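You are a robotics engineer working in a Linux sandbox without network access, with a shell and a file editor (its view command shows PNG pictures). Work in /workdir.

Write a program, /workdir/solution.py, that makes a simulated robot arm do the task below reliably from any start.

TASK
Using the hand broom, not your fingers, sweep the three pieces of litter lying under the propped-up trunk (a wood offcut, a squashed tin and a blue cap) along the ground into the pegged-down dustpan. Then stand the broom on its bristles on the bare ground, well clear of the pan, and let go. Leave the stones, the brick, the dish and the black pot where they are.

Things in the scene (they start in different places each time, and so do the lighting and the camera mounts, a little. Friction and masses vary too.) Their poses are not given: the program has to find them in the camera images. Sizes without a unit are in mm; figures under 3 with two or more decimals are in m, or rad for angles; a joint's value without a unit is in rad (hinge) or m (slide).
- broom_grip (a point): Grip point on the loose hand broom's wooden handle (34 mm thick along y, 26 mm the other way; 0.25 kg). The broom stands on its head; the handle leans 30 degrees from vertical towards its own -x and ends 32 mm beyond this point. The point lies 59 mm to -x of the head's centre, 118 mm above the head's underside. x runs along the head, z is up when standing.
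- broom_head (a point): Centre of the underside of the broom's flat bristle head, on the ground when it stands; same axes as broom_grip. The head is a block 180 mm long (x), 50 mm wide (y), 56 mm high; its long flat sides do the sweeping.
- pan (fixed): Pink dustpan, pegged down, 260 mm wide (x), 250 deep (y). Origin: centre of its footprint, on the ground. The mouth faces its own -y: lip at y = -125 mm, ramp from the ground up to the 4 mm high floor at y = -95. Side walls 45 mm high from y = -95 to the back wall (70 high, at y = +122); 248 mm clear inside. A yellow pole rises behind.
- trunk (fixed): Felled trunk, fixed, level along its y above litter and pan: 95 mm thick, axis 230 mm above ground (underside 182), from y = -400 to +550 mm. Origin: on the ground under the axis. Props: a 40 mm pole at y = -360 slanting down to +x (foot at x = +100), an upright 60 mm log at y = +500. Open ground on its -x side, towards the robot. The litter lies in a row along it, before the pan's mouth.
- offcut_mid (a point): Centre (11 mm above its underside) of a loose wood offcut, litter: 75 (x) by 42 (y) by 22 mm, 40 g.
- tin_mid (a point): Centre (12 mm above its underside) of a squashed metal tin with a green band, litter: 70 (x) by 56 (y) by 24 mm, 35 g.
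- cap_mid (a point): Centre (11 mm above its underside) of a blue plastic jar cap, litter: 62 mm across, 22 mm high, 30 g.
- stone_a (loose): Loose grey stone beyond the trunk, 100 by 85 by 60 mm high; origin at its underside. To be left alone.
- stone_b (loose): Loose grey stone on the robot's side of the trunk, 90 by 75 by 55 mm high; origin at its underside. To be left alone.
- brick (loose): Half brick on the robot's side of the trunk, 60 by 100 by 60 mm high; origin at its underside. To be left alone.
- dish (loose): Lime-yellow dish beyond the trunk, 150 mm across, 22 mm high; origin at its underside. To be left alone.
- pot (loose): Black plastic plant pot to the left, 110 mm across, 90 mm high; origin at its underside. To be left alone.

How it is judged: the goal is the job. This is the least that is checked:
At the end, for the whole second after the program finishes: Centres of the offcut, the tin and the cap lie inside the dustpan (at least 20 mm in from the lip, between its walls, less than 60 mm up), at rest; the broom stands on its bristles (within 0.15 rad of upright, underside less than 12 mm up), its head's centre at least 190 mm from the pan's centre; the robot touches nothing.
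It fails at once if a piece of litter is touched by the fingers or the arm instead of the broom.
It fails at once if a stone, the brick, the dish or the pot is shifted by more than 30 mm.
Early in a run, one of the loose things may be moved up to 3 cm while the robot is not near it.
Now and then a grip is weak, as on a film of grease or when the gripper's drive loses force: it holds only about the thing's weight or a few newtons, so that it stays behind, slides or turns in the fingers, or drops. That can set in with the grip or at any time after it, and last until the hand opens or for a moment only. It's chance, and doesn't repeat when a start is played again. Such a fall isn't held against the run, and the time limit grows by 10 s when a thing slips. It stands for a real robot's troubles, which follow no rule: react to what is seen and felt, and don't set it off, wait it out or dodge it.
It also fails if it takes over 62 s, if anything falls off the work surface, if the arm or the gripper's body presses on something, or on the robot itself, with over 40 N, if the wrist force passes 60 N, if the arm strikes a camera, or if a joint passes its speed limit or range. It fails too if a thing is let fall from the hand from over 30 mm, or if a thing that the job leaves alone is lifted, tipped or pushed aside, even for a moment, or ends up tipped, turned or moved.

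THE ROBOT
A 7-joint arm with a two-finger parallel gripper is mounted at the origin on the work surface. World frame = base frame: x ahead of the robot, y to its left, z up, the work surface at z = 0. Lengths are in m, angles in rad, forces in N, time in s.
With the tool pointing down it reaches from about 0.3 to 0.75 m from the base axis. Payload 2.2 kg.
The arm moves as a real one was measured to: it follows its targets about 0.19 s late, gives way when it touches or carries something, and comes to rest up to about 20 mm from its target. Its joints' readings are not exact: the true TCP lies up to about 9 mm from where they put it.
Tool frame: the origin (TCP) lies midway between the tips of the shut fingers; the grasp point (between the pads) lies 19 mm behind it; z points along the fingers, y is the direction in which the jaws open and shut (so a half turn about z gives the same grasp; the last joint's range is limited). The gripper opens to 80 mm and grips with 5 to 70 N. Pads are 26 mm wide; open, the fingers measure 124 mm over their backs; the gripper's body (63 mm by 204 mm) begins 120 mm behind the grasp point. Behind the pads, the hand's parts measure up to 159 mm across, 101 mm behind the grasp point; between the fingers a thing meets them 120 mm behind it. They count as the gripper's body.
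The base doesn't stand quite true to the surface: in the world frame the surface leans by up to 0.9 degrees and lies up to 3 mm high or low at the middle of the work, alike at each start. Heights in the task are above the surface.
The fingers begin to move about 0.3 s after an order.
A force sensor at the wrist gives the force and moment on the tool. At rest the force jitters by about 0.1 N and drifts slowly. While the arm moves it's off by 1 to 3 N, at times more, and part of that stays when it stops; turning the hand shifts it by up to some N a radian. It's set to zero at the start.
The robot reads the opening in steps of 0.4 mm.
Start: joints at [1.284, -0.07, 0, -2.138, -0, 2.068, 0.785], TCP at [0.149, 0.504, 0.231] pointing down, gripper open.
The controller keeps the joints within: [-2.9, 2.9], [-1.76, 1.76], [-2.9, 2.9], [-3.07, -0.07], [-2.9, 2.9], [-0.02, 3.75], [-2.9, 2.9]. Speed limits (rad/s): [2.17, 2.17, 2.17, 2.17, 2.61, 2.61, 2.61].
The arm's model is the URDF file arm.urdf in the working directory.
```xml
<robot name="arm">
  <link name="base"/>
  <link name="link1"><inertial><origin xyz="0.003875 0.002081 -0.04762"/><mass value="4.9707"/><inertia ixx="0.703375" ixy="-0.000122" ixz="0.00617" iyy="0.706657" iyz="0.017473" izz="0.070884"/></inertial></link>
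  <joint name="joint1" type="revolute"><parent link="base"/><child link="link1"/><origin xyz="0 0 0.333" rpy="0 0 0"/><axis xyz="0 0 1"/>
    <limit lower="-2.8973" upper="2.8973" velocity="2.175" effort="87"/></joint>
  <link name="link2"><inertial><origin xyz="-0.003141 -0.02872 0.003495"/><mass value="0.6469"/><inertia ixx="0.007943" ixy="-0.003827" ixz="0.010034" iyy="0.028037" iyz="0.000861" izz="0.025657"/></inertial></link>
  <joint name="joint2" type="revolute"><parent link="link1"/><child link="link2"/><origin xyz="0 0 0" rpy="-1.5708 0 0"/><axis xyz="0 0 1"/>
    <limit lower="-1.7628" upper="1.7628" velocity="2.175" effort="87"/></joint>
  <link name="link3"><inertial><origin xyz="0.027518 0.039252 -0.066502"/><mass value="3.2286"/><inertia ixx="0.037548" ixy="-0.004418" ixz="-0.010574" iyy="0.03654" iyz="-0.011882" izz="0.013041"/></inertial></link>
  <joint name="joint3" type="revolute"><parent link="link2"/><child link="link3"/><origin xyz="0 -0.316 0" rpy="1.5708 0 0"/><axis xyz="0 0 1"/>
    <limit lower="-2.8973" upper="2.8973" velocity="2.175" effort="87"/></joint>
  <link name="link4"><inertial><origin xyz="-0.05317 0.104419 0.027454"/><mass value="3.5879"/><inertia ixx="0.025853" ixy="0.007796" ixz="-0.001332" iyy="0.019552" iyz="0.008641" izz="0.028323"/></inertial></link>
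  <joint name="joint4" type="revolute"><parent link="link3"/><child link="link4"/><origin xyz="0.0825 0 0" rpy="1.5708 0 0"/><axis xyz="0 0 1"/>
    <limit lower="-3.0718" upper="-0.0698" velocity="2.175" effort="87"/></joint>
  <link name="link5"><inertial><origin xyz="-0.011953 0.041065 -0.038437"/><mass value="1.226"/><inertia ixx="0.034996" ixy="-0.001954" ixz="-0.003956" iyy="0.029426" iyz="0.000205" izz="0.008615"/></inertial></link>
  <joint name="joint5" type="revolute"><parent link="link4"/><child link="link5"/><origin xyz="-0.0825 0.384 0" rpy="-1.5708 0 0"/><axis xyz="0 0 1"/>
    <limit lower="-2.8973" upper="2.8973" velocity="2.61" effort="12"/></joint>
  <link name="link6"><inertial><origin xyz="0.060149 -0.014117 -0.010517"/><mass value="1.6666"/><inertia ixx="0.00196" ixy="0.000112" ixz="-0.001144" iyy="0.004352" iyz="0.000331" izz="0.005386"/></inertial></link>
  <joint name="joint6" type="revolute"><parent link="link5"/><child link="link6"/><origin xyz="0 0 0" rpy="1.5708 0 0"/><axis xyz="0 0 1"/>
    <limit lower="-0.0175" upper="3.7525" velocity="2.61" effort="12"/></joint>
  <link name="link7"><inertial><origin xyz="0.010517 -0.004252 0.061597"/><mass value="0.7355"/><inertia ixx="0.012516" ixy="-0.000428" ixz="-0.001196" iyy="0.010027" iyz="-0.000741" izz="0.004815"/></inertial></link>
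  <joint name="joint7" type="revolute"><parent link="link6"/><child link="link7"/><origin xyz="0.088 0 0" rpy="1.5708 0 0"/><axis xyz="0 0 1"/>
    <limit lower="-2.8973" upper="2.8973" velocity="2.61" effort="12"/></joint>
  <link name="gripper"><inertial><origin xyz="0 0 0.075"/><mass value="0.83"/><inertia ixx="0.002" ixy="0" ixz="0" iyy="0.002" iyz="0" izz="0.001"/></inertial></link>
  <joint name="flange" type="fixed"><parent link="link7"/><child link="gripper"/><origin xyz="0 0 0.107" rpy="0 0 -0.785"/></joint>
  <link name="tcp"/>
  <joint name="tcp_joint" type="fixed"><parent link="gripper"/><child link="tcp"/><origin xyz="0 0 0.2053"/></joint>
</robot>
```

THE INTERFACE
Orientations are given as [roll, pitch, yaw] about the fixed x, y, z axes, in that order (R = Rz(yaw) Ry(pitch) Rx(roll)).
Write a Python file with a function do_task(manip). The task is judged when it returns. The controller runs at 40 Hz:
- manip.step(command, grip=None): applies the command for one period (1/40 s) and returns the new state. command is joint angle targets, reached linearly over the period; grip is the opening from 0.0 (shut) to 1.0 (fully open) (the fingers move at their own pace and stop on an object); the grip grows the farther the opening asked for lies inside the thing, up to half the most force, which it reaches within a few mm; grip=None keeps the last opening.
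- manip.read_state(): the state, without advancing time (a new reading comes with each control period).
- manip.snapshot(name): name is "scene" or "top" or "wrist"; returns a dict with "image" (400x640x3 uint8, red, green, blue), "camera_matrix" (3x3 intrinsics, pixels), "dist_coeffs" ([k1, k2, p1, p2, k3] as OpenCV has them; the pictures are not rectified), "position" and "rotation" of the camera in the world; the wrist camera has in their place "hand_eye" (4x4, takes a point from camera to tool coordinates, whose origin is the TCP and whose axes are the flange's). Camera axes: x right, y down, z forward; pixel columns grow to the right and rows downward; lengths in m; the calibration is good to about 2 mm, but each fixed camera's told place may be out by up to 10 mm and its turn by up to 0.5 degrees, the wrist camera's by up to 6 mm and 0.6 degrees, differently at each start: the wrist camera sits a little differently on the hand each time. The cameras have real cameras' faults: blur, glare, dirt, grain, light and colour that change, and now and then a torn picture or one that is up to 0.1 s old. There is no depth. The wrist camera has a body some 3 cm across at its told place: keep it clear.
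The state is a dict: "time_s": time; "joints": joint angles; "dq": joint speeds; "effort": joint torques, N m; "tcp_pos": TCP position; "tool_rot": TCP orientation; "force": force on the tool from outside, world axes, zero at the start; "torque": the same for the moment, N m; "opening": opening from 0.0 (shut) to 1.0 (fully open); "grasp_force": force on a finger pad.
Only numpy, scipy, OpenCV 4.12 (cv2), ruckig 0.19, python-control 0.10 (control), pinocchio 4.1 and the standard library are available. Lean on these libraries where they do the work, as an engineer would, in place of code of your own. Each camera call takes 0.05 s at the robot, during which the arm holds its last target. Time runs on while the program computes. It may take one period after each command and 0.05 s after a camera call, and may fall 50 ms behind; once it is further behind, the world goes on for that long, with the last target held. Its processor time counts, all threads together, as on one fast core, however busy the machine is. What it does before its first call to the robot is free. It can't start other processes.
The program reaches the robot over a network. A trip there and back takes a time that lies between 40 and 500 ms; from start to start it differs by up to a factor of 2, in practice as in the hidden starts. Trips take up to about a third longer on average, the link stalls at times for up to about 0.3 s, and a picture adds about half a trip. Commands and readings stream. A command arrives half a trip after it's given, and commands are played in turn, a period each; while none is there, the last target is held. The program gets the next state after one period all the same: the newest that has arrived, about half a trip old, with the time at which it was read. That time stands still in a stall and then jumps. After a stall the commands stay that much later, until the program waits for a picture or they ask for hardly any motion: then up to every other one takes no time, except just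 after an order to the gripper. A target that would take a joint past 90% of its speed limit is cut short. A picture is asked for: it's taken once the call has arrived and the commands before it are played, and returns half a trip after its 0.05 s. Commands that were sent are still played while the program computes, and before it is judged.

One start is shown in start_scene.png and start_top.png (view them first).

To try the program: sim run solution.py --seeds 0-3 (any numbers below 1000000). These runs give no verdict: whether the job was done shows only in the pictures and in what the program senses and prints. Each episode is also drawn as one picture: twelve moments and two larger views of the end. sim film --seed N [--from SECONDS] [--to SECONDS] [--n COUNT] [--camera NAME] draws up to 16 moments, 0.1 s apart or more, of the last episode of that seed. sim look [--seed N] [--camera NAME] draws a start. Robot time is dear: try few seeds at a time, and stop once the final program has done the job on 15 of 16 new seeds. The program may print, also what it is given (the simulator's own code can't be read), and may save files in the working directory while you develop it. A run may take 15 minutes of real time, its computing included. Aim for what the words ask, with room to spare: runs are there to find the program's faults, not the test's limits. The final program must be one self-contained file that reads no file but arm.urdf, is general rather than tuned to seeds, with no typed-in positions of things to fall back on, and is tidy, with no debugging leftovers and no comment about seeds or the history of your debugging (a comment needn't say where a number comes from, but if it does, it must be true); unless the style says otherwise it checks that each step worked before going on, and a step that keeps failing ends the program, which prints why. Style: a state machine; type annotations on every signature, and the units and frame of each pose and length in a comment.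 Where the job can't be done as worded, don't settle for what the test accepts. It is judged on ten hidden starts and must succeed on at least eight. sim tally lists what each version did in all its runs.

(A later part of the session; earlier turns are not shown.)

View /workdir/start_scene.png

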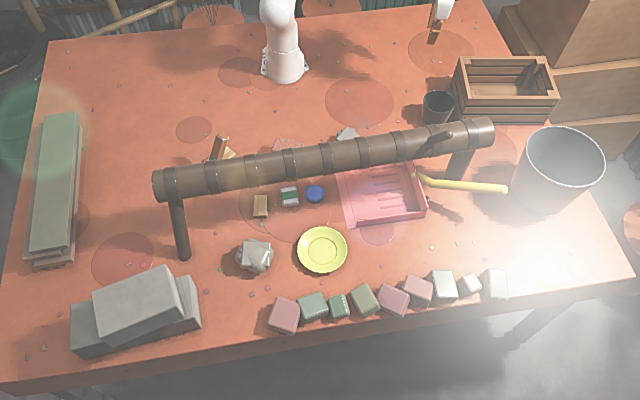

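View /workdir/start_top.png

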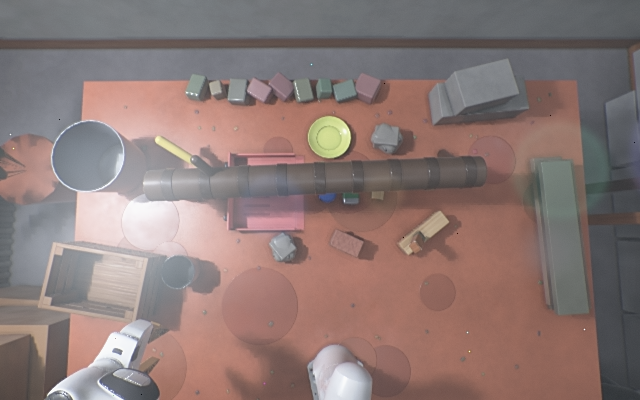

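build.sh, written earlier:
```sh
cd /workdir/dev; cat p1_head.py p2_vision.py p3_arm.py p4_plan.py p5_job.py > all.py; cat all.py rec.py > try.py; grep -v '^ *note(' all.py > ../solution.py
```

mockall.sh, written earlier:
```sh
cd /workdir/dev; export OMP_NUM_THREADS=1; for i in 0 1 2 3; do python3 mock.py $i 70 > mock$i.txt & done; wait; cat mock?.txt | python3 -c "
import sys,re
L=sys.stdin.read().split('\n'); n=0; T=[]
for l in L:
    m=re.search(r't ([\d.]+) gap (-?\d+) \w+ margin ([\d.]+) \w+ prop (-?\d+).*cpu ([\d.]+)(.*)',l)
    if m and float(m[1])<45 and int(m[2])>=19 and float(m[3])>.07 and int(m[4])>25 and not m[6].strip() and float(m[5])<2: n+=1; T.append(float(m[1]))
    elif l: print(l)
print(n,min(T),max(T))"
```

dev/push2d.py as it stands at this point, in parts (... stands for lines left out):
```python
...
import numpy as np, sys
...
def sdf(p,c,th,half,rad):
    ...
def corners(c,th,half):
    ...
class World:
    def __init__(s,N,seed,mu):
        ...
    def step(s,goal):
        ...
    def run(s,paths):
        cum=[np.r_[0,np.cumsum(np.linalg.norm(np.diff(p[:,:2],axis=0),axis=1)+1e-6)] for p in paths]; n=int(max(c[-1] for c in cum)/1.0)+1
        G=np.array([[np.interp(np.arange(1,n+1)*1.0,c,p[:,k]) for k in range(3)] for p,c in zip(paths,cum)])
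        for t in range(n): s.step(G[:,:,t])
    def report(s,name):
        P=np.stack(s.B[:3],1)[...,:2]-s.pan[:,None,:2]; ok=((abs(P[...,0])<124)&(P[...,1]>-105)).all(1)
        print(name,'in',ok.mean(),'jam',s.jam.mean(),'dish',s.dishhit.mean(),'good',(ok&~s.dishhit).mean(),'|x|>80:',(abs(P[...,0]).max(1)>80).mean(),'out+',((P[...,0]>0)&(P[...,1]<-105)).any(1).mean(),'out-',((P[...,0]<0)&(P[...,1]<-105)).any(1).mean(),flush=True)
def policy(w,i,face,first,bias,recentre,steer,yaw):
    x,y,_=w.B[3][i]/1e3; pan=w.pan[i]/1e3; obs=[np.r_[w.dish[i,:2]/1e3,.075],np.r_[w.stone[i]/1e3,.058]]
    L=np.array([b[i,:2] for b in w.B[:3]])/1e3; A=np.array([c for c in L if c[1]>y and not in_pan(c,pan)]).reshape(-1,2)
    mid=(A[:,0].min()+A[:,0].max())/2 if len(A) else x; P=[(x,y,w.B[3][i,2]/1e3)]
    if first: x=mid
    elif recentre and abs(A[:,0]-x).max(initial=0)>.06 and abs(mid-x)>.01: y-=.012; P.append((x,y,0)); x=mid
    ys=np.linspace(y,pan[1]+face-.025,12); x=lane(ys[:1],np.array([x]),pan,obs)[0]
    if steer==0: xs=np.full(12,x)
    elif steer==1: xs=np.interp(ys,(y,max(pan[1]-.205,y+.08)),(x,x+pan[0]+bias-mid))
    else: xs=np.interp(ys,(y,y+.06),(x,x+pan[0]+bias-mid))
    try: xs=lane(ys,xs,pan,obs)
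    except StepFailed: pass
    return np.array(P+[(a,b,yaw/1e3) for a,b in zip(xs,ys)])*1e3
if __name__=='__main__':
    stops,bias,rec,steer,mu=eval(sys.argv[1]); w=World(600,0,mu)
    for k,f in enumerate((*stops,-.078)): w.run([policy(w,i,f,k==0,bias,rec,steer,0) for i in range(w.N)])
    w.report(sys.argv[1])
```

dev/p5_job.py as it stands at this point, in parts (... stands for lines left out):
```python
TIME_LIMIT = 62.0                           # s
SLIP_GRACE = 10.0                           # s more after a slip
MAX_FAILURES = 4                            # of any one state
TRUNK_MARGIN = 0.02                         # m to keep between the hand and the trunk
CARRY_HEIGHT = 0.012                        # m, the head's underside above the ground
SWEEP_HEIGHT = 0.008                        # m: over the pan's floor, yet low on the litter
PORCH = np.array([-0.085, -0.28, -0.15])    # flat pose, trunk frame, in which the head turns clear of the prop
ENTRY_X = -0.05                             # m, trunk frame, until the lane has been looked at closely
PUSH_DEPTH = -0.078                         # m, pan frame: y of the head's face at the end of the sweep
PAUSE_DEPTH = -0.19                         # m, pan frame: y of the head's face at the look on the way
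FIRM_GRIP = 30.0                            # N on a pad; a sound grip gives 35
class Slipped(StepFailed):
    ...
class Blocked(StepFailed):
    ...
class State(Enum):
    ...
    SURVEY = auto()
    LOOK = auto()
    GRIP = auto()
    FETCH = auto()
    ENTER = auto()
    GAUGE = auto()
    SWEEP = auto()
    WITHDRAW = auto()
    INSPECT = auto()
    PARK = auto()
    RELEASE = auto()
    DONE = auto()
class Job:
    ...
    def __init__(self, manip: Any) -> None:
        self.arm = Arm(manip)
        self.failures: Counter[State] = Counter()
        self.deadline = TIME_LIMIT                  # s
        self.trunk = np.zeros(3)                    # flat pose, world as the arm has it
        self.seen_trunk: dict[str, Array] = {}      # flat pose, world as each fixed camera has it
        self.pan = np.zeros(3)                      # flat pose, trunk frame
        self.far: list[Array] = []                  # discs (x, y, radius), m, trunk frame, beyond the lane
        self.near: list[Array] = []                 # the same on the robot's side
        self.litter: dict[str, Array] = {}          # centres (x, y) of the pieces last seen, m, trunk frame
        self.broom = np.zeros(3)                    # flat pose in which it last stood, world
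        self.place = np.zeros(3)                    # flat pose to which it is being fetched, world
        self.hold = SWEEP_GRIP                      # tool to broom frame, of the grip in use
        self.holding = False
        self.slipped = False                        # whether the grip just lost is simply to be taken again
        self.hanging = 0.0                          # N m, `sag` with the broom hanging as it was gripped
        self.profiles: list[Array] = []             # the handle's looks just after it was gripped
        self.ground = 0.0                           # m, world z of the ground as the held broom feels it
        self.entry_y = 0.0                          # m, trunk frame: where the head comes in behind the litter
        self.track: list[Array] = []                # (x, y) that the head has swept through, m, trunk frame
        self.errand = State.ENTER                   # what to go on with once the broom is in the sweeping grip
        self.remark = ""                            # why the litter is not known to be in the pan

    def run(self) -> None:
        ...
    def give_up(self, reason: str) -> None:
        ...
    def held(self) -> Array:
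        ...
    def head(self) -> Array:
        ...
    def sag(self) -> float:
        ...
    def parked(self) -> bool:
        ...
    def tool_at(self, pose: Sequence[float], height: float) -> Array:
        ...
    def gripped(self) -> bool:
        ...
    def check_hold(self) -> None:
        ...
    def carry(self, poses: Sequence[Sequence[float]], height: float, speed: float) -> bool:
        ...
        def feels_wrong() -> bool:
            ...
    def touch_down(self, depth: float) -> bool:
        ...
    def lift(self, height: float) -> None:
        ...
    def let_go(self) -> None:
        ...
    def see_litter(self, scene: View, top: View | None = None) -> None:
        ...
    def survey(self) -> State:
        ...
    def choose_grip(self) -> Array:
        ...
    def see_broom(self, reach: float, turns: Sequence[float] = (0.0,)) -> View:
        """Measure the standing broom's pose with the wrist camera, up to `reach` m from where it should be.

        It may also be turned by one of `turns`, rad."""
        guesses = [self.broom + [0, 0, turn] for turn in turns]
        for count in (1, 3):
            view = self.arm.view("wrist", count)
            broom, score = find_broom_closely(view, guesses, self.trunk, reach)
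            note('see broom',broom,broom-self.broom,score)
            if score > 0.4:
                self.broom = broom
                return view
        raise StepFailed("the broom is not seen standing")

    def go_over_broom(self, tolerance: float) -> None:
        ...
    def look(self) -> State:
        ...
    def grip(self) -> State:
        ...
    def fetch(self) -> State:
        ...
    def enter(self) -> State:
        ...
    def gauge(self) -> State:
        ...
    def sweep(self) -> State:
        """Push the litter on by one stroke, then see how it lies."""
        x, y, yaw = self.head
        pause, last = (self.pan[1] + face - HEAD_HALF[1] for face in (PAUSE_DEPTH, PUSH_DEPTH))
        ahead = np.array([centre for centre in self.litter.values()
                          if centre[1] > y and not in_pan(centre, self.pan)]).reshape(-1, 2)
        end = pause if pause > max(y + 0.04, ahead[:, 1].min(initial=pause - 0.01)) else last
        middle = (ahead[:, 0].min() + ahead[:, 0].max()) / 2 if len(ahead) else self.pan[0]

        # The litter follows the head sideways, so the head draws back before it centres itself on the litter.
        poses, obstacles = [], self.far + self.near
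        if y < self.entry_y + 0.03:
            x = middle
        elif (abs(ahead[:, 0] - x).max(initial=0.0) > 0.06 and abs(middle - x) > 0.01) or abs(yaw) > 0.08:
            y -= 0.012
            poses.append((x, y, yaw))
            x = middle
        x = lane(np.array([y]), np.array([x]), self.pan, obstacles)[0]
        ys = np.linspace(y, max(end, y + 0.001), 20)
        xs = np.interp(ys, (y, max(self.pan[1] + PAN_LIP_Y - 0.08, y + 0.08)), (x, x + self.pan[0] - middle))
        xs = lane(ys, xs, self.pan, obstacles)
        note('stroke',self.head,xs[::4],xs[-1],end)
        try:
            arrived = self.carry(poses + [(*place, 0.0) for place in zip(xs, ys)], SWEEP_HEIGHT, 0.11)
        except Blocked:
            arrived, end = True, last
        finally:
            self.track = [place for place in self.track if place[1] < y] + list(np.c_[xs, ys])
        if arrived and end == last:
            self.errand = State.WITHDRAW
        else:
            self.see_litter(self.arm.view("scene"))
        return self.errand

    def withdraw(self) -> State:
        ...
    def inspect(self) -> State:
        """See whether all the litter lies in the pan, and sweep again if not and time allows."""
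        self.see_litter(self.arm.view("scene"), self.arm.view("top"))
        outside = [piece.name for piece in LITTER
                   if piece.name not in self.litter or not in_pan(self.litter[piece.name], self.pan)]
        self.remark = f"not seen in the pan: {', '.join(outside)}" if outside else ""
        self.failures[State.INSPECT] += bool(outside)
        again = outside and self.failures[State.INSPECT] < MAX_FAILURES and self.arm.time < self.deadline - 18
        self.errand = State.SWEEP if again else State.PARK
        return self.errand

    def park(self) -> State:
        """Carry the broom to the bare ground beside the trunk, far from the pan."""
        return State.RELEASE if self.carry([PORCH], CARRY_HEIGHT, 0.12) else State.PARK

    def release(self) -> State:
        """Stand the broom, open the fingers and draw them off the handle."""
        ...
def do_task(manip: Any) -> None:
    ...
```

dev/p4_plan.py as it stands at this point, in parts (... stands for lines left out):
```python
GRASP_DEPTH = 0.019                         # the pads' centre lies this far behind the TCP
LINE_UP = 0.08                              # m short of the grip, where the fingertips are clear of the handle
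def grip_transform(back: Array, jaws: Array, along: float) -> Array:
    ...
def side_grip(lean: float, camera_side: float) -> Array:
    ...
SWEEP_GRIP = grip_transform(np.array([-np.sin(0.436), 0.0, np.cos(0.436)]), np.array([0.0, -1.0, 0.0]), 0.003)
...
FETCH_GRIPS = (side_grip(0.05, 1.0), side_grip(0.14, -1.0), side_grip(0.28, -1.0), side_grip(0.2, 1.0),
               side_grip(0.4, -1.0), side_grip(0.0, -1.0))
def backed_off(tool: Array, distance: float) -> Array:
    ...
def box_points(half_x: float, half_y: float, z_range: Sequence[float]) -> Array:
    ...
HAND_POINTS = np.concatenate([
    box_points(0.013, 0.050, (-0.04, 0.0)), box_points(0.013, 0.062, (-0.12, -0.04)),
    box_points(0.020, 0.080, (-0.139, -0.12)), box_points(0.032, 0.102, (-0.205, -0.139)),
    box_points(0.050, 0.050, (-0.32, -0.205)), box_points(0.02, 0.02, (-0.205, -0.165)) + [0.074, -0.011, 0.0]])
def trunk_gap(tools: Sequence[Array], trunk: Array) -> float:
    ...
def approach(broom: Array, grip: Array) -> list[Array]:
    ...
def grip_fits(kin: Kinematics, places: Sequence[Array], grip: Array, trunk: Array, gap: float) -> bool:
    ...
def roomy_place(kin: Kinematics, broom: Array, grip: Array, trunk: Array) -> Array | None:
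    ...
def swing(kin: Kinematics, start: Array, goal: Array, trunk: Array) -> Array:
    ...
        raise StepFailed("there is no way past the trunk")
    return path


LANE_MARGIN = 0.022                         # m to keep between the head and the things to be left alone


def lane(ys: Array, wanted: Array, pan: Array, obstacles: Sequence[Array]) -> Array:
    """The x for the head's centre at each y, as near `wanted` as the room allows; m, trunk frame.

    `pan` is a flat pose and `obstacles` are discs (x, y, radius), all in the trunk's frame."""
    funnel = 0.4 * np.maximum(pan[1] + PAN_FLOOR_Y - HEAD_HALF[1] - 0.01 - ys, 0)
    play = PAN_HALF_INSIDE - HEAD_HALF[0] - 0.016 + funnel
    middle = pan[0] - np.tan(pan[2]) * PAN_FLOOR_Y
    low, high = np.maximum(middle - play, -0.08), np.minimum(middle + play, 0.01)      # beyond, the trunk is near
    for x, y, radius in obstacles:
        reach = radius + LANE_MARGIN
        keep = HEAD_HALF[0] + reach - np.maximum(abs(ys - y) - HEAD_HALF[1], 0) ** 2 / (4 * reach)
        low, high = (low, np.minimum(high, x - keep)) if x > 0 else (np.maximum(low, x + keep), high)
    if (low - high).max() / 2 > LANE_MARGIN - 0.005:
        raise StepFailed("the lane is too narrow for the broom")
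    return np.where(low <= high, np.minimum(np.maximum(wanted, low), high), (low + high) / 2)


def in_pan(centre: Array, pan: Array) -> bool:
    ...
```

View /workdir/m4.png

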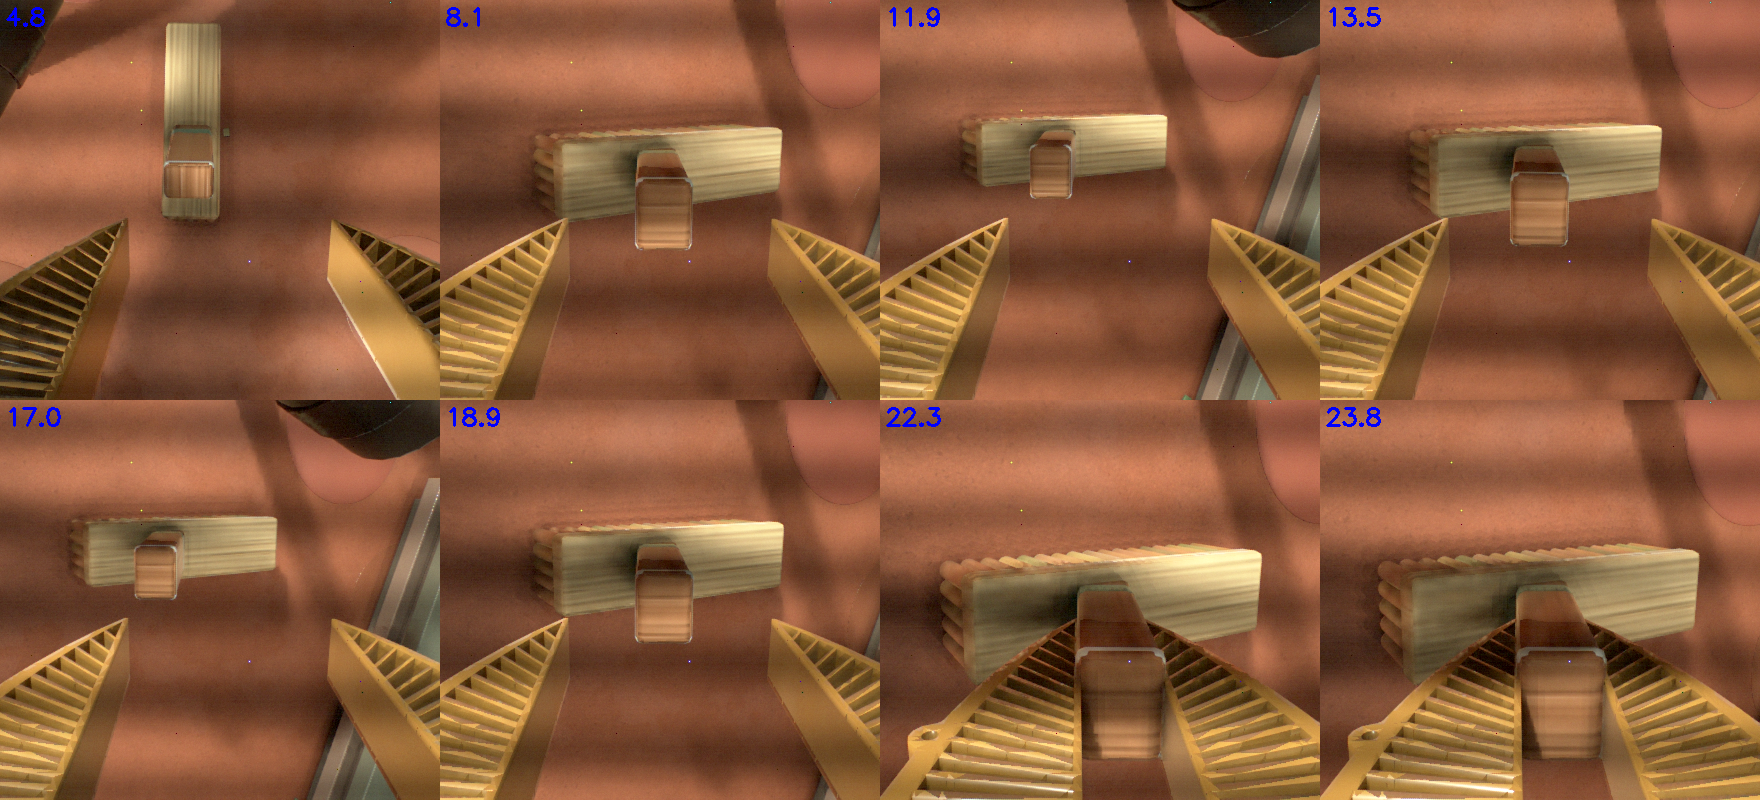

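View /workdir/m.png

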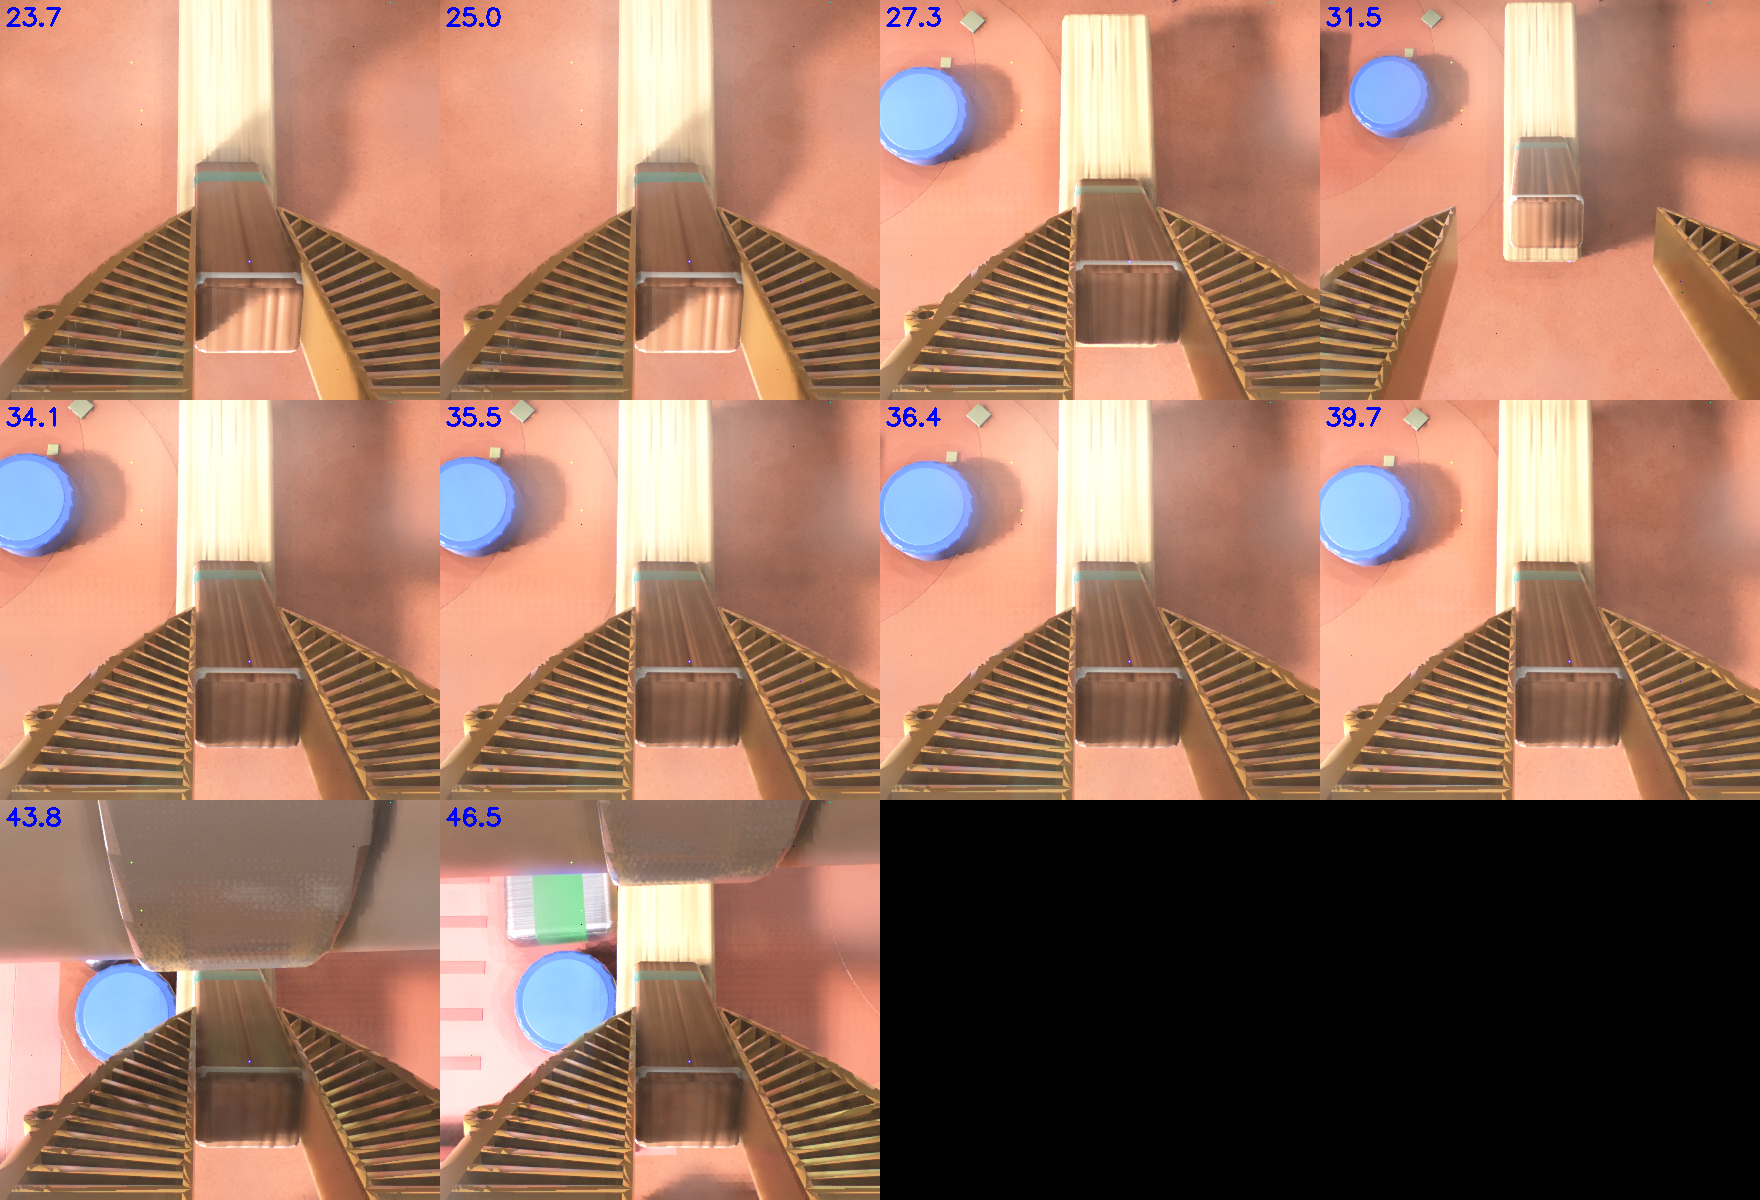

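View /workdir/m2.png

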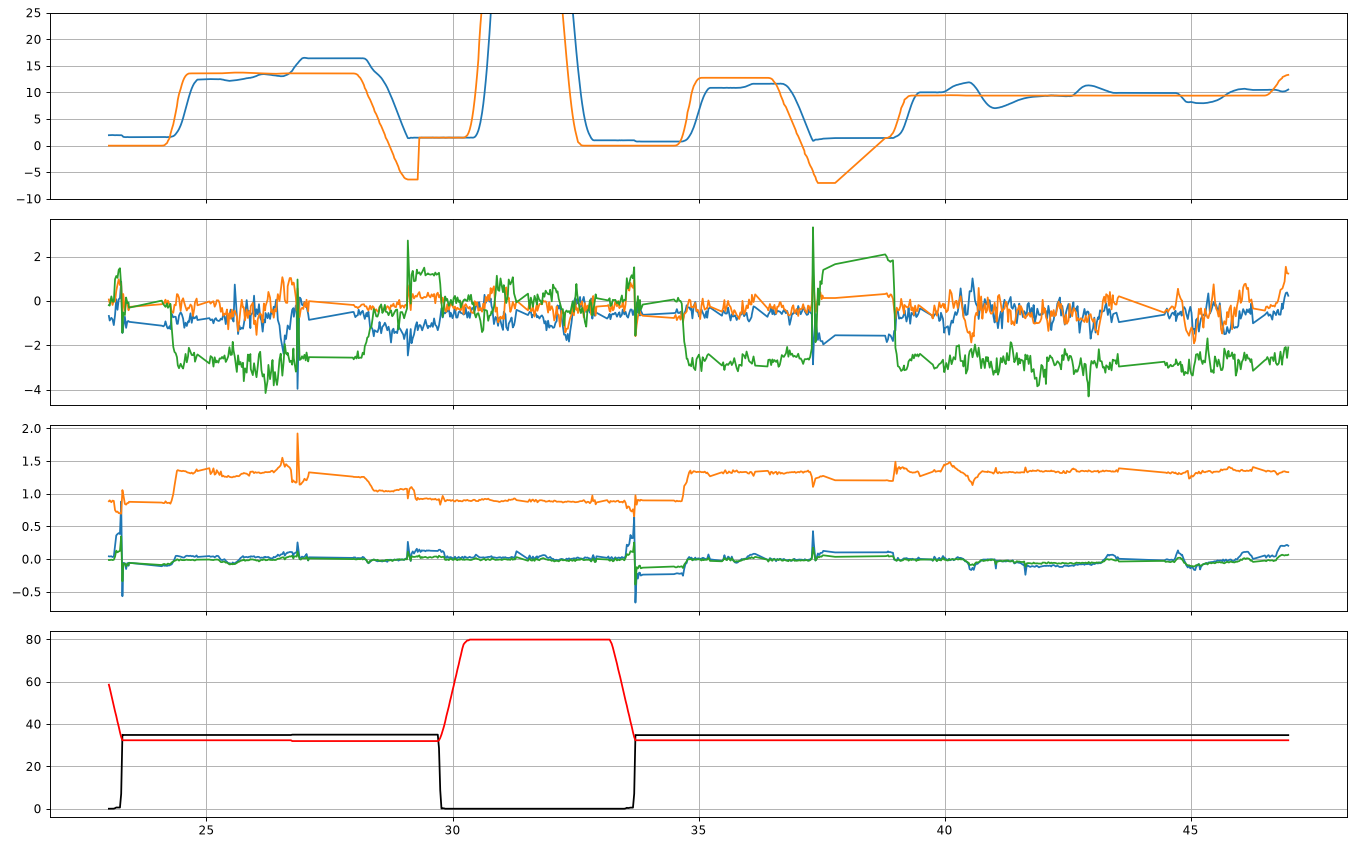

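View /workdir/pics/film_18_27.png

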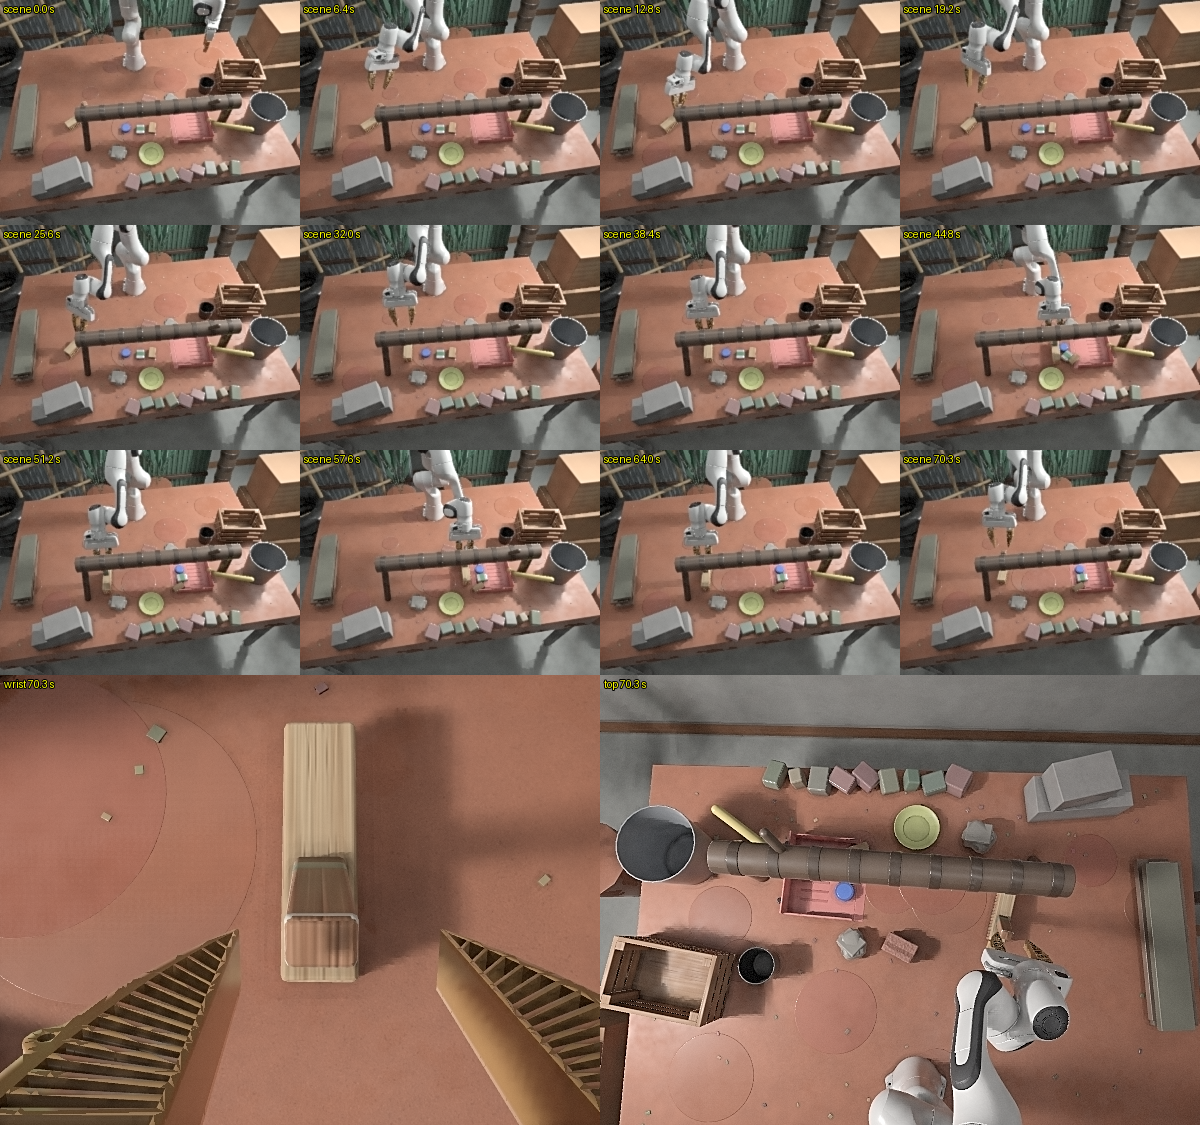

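```bash
cd /workdir; python3 - <<'E'
s=open('dev/push2d.py').read()
s=s[:s.index("    def report")]+'''    def report(s,name):
        P=np.stack(s.B[:3],1)[...,:2]-s.pan[:,None,:2]; f=lambda d:100*(1-((abs(P[...,0])<124)&(P[...,1]>d)).all(1).mean())
        return f'| out20 {f(-105):.1f} out35 {f(-90):.1f} out45 {f(-80):.1f} jam {100*s.jam.mean():.1f} dish {100*s.dishhit.mean():.1f}'
def lane2(ys,wanted,pan,obs,wall,xmax):
    funnel=0.4*np.maximum(pan[1]+PAN_FLOOR_Y-.035-ys,0); play=.034-wall+funnel
    low,high=np.maximum(pan[0]-play,-.08),np.minimum(pan[0]+play,xmax)
    for x,y,r in obs:
        reach=r+.022; high=np.minimum(high,x-(.09+reach-np.maximum(abs(ys-y)-.025,0)**2/(4*reach)))
    return np.where(low<=high,np.minimum(np.maximum(wanted,low),high),(low+high)/2)
def policy(w,i,face,k,c):
    x,y,_=w.B[3][i]/1e3; pan=w.pan[i]/1e3; obs=[np.r_[w.dish[i,:2]/1e3,.075],np.r_[w.stone[i]/1e3,.058]]
    L=np.array([b[i,:2] for b in w.B[:3]])/1e3+rng.normal(0,.003,(3,2))+ERR[i]; A=np.array([p for p in L if p[1]>y and (c.get('all',0) and k<9 or not in_pan(p,pan))]).reshape(-1,2)
    P=[(x,y,0)]; ln=lambda ys,xs:lane2(ys,xs,pan+np.r_[ERR[i],0],obs,c.get('wall',.016),c.get('xmax',.01))
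    if k==9:
        if not len(A): return np.array(P*2)*1e3
        y=pan[1]-.27; P=[(x,y,0)]; w.B[3][i,1]=y*1e3; w.jam[i]=False
    mid=(A[:,0].min()+A[:,0].max())/2 if len(A) else x
    if face is None:
        face=-.078 if k==9 else np.clip(.105-(L[:,1].max()+.04-y-.025),-.078,c['deep'])
    if k in(0,9): x=mid
    elif abs(A[:,0]-x).max(initial=0)>c.get('edge',.06) and abs(mid-x)>c.get('min',.01): y-=.012; P.append((x,y,0)); x=mid
    ys=np.linspace(y,pan[1]+face-.025,14); x=ln(ys[:1],np.array([x]))[0]
    if k==9: xs=np.full(14,mid)
    elif k==0 and c.get('s0',1) or k>0 and c.get('s1',0)==1: xs=np.interp(ys,(y,max(pan[1]-.205,y+.08)),(x,x+pan[0]+c.get('bias',0)-mid))
    elif k>0 and c.get('s1',0)==2: xs=np.full(14,mid)
    else: xs=np.full(14,x)
    return np.array(P+[(a,b,0) for a,b in zip(ln(ys,xs),ys)])*1e3
if __name__=='__main__':
  for arg in sys.argv[1:]:
    c=eval(f'dict({arg})'); w=World(2000,0,(.15,.7)); rng=np.random.default_rng(1); ERR=rng.normal(0,.003,(w.N,2))
    for k,f in enumerate((*c.get('stops',(-.19,)),None if 'deep' in c else -.078)): w.run([policy(w,i,f,k,c) for i in range(w.N)])
    r=w.report(arg); w.run([policy(w,i,-.078,9,c) for i in range(w.N)])
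    print(f'{arg:60s}',r,w.report(arg),flush=True)
'''
open('dev/push2d.py','w').write(s)
E
export OMP_NUM_THREADS=1
python3 dev/push2d.py "s1=1" "s1=0" "s1=2" &
python3 dev/push2d.py "s1=2,wall=.012,xmax=.016" "s1=2,all=1,wall=.012,xmax=.016,edge=.05" "s1=2,all=1,wall=.012,xmax=.016,edge=.05,deep=-.05" &
python3 dev/push2d.py "s1=2,all=1,wall=.012,xmax=.016,edge=.05,stops=(-.16,)" "s1=2,all=1,wall=.012,xmax=.016,edge=.05,stops=(-.22,)" "s1=2,all=1,wall=.012,xmax=.016,edge=.05,stops=(-.24,-.16)" &
python3 dev/push2d.py "s0=0,s1=2,all=1,wall=.012,xmax=.016,edge=.05" "s1=2,all=1,wall=.012,xmax=.016,edge=.05,bias=-.01" "s1=0,all=1,wall=.012,xmax=.016,edge=.05" & wait
```

```text
s0=0,s1=2,all=1,wall=.012,xmax=.016,edge=.05                 | out20 0.0 out35 0.0 out45 0.0 jam 0.0 dish 0.0 | out20 0.0 out35 0.0 out45 0.0 jam 0.0 dish 0.0
s1=2,wall=.012,xmax=.016                                     | out20 0.0 out35 0.0 out45 0.0 jam 0.0 dish 0.0 | out20 0.0 out35 0.0 out45 0.0 jam 0.0 dish 0.0
s1=2,all=1,wall=.012,xmax=.016,edge=.05,stops=(-.16,)        | out20 0.0 out35 0.0 out45 0.0 jam 0.1 dish 0.0 | out20 0.0 out35 0.0 out45 0.0 jam 0.1 dish 0.0
s1=1                                                         | out20 0.3 out35 0.4 out45 0.6 jam 0.4 dish 0.0 | out20 0.1 out35 0.1 out45 0.3 jam 0.2 dish 0.0
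s1=2,all=1,wall=.012,xmax=.016,edge=.05                      | out20 0.0 out35 0.0 out45 0.0 jam 0.0 dish 0.0 | out20 0.0 out35 0.0 out45 0.0 jam 0.0 dish 0.0
s1=2,all=1,wall=.012,xmax=.016,edge=.05,bias=-.01            | out20 0.0 out35 0.0 out45 0.0 jam 0.1 dish 0.0 | out20 0.0 out35 0.0 out45 0.0 jam 0.1 dish 0.0
s1=2,all=1,wall=.012,xmax=.016,edge=.05,stops=(-.22,)        | out20 0.0 out35 0.0 out45 0.0 jam 0.0 dish 0.0 | out20 0.0 out35 0.0 out45 0.0 jam 0.0 dish 0.0
s1=0                                                         | out20 0.0 out35 0.0 out45 0.0 jam 0.1 dish 0.0 | out20 0.0 out35 0.0 out45 0.0 jam 0.1 dish 0.0
s1=2,all=1,wall=.012,xmax=.016,edge=.05,deep=-.05            | out20 0.0 out35 0.0 out45 0.0 jam 0.0 dish 0.0 | out20 0.0 out35 0.0 out45 0.0 jam 0.0 dish 0.0
s1=0,all=1,wall=.012,xmax=.016,edge=.05                      | out20 0.0 out35 0.0 out45 0.0 jam 0.1 dish 0.0 | out20 0.0 out35 0.0 out45 0.0 jam 0.1 dish 0.0
s1=2                                                         | out20 0.0 out35 0.0 out45 0.0 jam 0.0 dish 0.0 | out20 0.0 out35 0.0 out45 0.0 jam 0.0 dish 0.0
s1=2,all=1,wall=.012,xmax=.016,edge=.05,stops=(-.24,-.16)    | out20 0.0 out35 0.0 out45 0.0 jam 0.0 dish 0.0 | out20 0.0 out35 0.0 out45 0.0 jam 0.0 dish 0.0
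```

```bash
cd /workdir/dev; python3 - <<'E'
s=open('p5_job.py').read()
a=s.index("        end = pause if pause"); b=s.index("        try:\n            arrived")
s=s[:a]+'''        end = pause if pause > max(y + 0.04, min(ahead[:, 1], default=y)) else last
        middle = (ahead[:, 0].min() + ahead[:, 0].max()) / 2 if len(ahead) else self.pan[0]
        if len(self.litter) < len(LITTER):      # the trunk hides the robot's side of the lane
            middle = min(middle, self.pan[0] - 0.005)

        # The litter would follow the head sideways, so the head draws back before it shifts or turns much.
        poses = []
        if y > self.entry_y + 0.03 and (abs(middle - x) > 0.012 or abs(yaw) > 0.08):
            y -= 0.012
            poses.append((x, y, yaw))
        ys = np.linspace(y, max(end, y + 0.001), 20)
        xs = lane(ys, middle, self.pan, self.far + self.near)
        note('stroke',self.head,xs[::4],xs[-1],end)
'''+s[b:]
s=s.replace("            if score > 0.4:\n                self.broom","            if score > 0.28:\n                self.broom")
a=s.index("        outside = [piece"); b=s.index("    def park(self)")
s=s[:a]+'''        unseen = [piece.name for piece in LITTER if piece.name not in self.litter]
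        outside = [name for name, centre in self.litter.items() if not in_pan(centre, self.pan)]
        self.remark = "; ".join([f"the {name} is not well inside the pan" for name in outside]
                                + [f"the {name} cannot be seen" for name in unseen])
        self.sweeps += 1
        if self.sweeps < (3 if outside else 2 if unseen else 0) and self.arm.time < self.deadline - 18:
            self.errand = State.SWEEP
        else:
            self.errand = State.PARK
        return self.errand

'''+s[b:]
s=s.replace('''        self.remark = ""  ''','''        self.sweeps = 0
        self.remark = ""  ''')
open('p5_job.py','w').write(s)
s=open('p4_plan.py').read()
s=s.replace("def lane(ys: Array, wanted: Array,","def lane(ys: Array, wanted: float,").replace("HEAD_HALF[0] - 0.016 + funnel","HEAD_HALF[0] - 0.014 + funnel").replace("middle + play, 0.01)     ","middle + play, 0.012)    ")
open('p4_plan.py','w').write(s)
E
sh build.sh; sh mockall.sh
cat > inject.py <<'E'

# ---- fault injection: loosen the fingers DELAY s into the n-th visit of a state, until the hand opens
_FAULTS=list(FAULTS); _f={'t':None,'seen':Counter()}
for _n in State:
    if _n is not State.DONE:
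        def _w(self,f=getattr(Job,_n.name.lower()),n=_n):
            _f['seen'][n.name]+=1
            for name,k,delay,gap in _FAULTS:
                if name==n.name and k==_f['seen'][name]: _f['t']=self.arm.time+delay; _f['gap']=gap; print('inject',name,_f['t'])
            return f(self)
        setattr(Job,_n.name.lower(),_w)
_st=_Rec.step
def _s(s,c,grip=None):
    if _f['t'] is not None and _ARM[0].time>_f['t']:
        if grip>0.9: _f['t']=None
        else: grip=_f['gap']/80
    return _st(s,c,grip)
_Rec.step=_s
E
(cat try.py; echo "FAULTS=[('SWEEP',1,2.2,34.2),('WITHDRAW',1,0.0,35)]"; cat inject.py) > inj1.py
(cat try.py; echo "FAULTS=[('FETCH',1,0.2,26.2),('WITHDRAW',1,1.2,34.2)]"; cat inject.py) > inj2.py
(cat try.py; echo "FAULTS=[('ENTER',1,1.0,36),('PARK',1,0.3,35)]"; cat inject.py) > inj3.py
cd ..; (sim run dev/inj1.py --seeds 27; sim run dev/inj2.py --seeds 3; sim run dev/inj3.py --seeds 8) > o1.txt; cut -c1-200 o1.txt | grep -v 'obstacles\|survey'
```

```text
[-0.06 -0.4  -1.28] t 39.8 gap 18 GRIP margin 0.10 RELEASE prop 46 v 0.70 cpu 0.4 
[-0.05 -0.33 -1.37] t 41.4 gap 7 GRIP margin 0.16 RELEASE prop 46 v 0.70 cpu 0.9 
[-0.07 -0.44 -0.88] t 40.1 gap 32 SWEEP margin 0.07 RELEASE prop 31 v 0.70 cpu 0.3 
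[-0.05 -0.31 -1.08] oom stands
Giving up: LOOK keeps failing (no grip fits where the broom stands).
[-0.05 -0.42 -1.45] oom stands
Giving up: LOOK keeps failing (no grip fits where the broom stands).
275 26.8 41.6
seed 27: stopped at 62.00 s: out of time (62.0 s, 0.55 s of it while the program computed)
  peaks (forces smoothed over 0.04 s; joint_speed as a share of its limit): {'wrist_N': 5.03, 'joint_speed': 0.7}
  printed:
      0.0 > SURVEY
      1.2 litter cap [-0.014 -0.141] 0.81 tin [ 0.01  -0.049] 0.76 offcut [0.005 0.031] 0.96
      1.2 > LOOK
      4.3 grip 0 0.025
      4.7 see broom [ 0.5   -0.462 -0.967] [ 0.009 -0.041  0.04 ] 0.673
      4.7 trunk closely [-0.001 -0.     0.   ] 0.386
      6.6 grip 1 0.060
      6.6 > GRIP
      8.1 see broom [ 0.508 -0.46  -0.966] [0.008 0.002 0.001] 0.442
     10.6 shut 24.360 34.980 -0.000
     12.2 > FETCH
     13.7 > RELEASE
     17.4 > LOOK
     19.5 grip 0 0.043
     19.8 see broom [ 0.495 -0.472 -0.763] [-0.007 -0.007  0.001] 0.713
     19.8 trunk closely [-0.003 -0.     0.   ] 0.423
     19.8 grip 0 0.046
     19.8 > GRIP
     21.2 see broom [ 0.495 -0.469 -0.762] [0.001 0.003 0.001] 0.682
     23.6 shut 32.353 34.855 0.002
     25.2 > ENTER
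     27.4 > GAUGE
     28.7 ground 0.001 0.002
     29.4 toe [-0.006  0.008 -0.04 ] 0.493 [-0.049 -0.258 -0.007]
     29.6 litter cap [-0.014 -0.141] 0.83 tin [ 0.01  -0.045] 0.78 offcut [0.005 0.031] 0.97
     30.6 > SWEEP
    inject SWEEP 32.7667
     30.6 stroke [-0.056 -0.254 -0.012] [-0.003 -0.006 -0.002 -0.002 -0.005] -0.002 0.064
    33.7 s: SWEEP failed: the fingers have lost their grip
     33.7 > RELEASE
     37.0 > GRIP
     37.2 see broom [ 0.61  -0.038 -0.1  ] [-0.013 -0.007 -0.051] 0.635
     39.9 shut 32.353 34.787 0.001
     41.4 > SWEEP
     41.4 stroke [-0.008 -0.043 -0.05 ] [-0.001 -0.004 -0.005 -0.005 -0.004] -0.001 0.064
     44.2 litter cap [-0.03  0.11] 0.65 tin [0.032 0.125] 0.41 offcut [0.062 0.162] 0.48
     44.2 > SWEEP
     44.2 stroke [-0.002  0.064 -0.003] [-0.003  0.002  0.01   0.012  0.012] 0.012 0.176
     46.2 > WITHDRAW
    inject WITHDRAW 46.2417
    47.3 s: WITHDRAW failed: the fingers have lost their grip
     47.3 > RELEASE
     50.2 > GRIP
     50.4 see broom [0.636 0.13  0.022] [-0.009 -0.014  0.066] 0.662
     53.1 shut 32.353 34.857 0.001
     54.7 > WITHDRAW
     57.8 > INSPECT
     59.0 litter cap [-0.027  0.216] 0.62 tin [0.033 0.223] 0.41 offcut [0.09  0.225] 0.49
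     59.0 > PARK
     60.8 > RELEASE
seed 27 drawn, picture: /workdir/pics/film_19_27.png
1 run
seed 3: ran (62.03 s, 0.59 s of it while the program computed)
  peaks (forces smoothed over 0.04 s; joint_speed as a share of its limit): {'wrist_N': 3.55, 'joint_speed': 0.7}
  printed:
      0.0 > SURVEY
      1.0 litter cap [-0.007 -0.048] 1.04 tin [-0.013  0.034] 0.64 offcut [ 0.003 -0.144] 0.87
      1.0 > LOOK
      4.0 grip 0 0.025
      4.2 see broom [ 0.517 -0.394 -0.858] [ 0.028 -0.01   0.052] 0.694
      4.2 trunk closely [0.01 0.   0.  ] 0.448
      6.0 grip 1 0.051
      6.0 > GRIP
      7.3 see broom [ 0.518 -0.394 -0.876] [ 0.001 -0.    -0.018] 0.497
      9.8 shut 24.360 34.894 0.001
     11.5 > FETCH
    inject FETCH 11.666699999999999
    12.3 s: FETCH failed: the fingers have lost their grip
     12.3 > RELEASE
     16.7 > GRIP
     16.9 see broom [ 0.489 -0.398 -0.869] [-0.001 -0.001 -0.014] 0.458
     19.4 shut 24.360 34.917 0.000
     21.0 > FETCH
     21.9 > RELEASE
     25.8 > LOOK
     27.4 grip 0 0.041
     27.6 see broom [ 0.488 -0.4   -0.857] [-0.002 -0.002 -0.002] 0.735
     27.6 trunk closely [0. 0. 0.] 0.428
     27.6 grip 0 0.044
     27.6 > GRIP
     29.0 see broom [ 0.489 -0.399 -0.85 ] [0.001 0.002 0.007] 0.692
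     31.3 shut 31.972 34.997 0.002
     32.8 > ENTER
     35.1 > GAUGE
     36.4 ground 0.002 0.002
     36.9 toe [ 0.006 -0.    -0.04 ] 0.511 [-0.05  -0.261 -0.004]
     37.1 litter cap [-0.007 -0.048] 1.04 tin [-0.014  0.037] 0.65 offcut [ 0.003 -0.144] 0.85
     38.0 > SWEEP
     38.0 stroke [-0.045 -0.264 -0.006] [-0.005 -0.006 -0.006 -0.005 -0.005] -0.005 0.049
     42.5 litter cap [-0.009  0.138] 0.91 tin [-0.022  0.198] 0.53 offcut [0.09  0.268] 0.45
     42.5 > SWEEP
     42.5 stroke [-0.004  0.048 -0.004] [-0.009 -0.009 -0.009 -0.009 -0.009] -0.009 0.161
     44.3 > WITHDRAW
    inject WITHDRAW 45.525000000000006
    46.3 s: WITHDRAW failed: the fingers have lost their grip
     46.3 > RELEASE
     48.6 > GRIP
     48.8 see broom [ 0.586 -0.104  0.052] [-0.007 -0.002  0.036] 0.559
     51.2 shut 31.972 34.978 0.000
     52.7 > WITHDRAW
     54.5 > INSPECT
     55.6 litter cap [-0.003  0.249] 0.88 tin [-0.05   0.284] 0.74 offcut [0.002 0.195] 0.62
     55.6 > PARK
     57.1 > RELEASE
     60.4 > LOOK
     60.6 see broom [ 0.513 -0.288 -0.147] [-0.001 -0.    -0.007] 0.560
    Done: the litter is in the pan and the broom stands.
    /workdir/data/run_223716497.pkl
seed 3 drawn, picture: /workdir/pics/film_20_3.png
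1 run
seed 8: ran (59.43 s, 0.62 s of it while the program computed)
  peaks (forces smoothed over 0.04 s; joint_speed as a share of its limit): {'wrist_N': 3.98, 'joint_speed': 0.7}
  printed:
      0.0 > SURVEY
      1.2 litter cap [-0.016 -0.057] 0.88 tin [-0.011  0.033] 0.71 offcut [-0.019 -0.144] 1.06
      1.2 > LOOK
      4.3 grip 1 0.033
      4.8 see broom [ 0.469 -0.372 -1.568] [ 0.019 -0.001  0.024] 0.552
      4.8 trunk closely [-0.041  0.    -0.   ] 0.001
      7.5 grip 2 0.082
      7.5 > GRIP
      8.9 see broom [ 0.474 -0.371 -1.559] [0.005 0.001 0.008] 0.748
     11.4 shut 24.360 34.990 0.000
     13.0 > FETCH
     14.2 > RELEASE
     17.8 > LOOK
     21.0 grip 0 0.045
     21.2 see broom [ 0.421 -0.373 -1.575] [-0.005  0.002 -0.01 ] 0.704
     21.2 trunk closely [ 0.01  0.   -0.  ] 0.148
     21.2 grip 0 0.049
     21.2 > GRIP
     22.7 see broom [ 0.422 -0.371 -1.575] [0.001 0.002 0.   ] 0.659
     25.0 shut 31.972 34.982 0.001
     26.9 > ENTER
    inject ENTER 27.9083
    28.8 s: ENTER failed: the fingers have lost their grip
     28.8 > RELEASE
     32.2 > GRIP
     32.4 see broom [ 0.537 -0.227 -0.456] [ 0.013 -0.011 -0.071] 0.493
     34.9 shut 31.592 34.995 0.001
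     36.6 > ENTER
     38.4 > GAUGE
     39.7 ground 0.001 0.001
     40.4 toe [-0.02  -0.002 -0.   ] 0.427 [-0.048 -0.261 -0.002]
     40.7 litter cap [-0.016 -0.057] 0.89 tin [-0.015  0.032] 0.69 offcut [-0.018 -0.144] 1.05
     41.7 > SWEEP
     41.7 stroke [-0.068 -0.265 -0.003] [-0.016 -0.018 -0.018 -0.016 -0.016] -0.016 0.042
     46.4 litter cap [-0.01   0.126] 0.84 tin [-0.012  0.188] 0.43 offcut [-0.061  0.116] 0.55
     46.4 > SWEEP
     46.4 stroke [-0.017  0.041 -0.003] [-0.035 -0.035 -0.035 -0.026 -0.019] -0.019 0.154
     48.7 > WITHDRAW
     51.9 > INSPECT
     53.2 litter cap [-0.001  0.237] 0.87 tin [-0.012  0.299] 0.58 offcut [-0.001  0.187] 0.59
     53.2 > PARK
    inject PARK 53.4833
    54.3 s: PARK failed: the fingers have lost their grip
     54.3 > RELEASE
     57.8 > LOOK
     58.0 see broom [ 0.55  -0.157  0.027] [-0.022  0.005  0.1  ] 0.499
    Done: the litter is in the pan and the broom stands.
    /workdir/data/run_223789874.pkl
seed 8 drawn, picture: /workdir/pics/film_21_8.png
1 run
```

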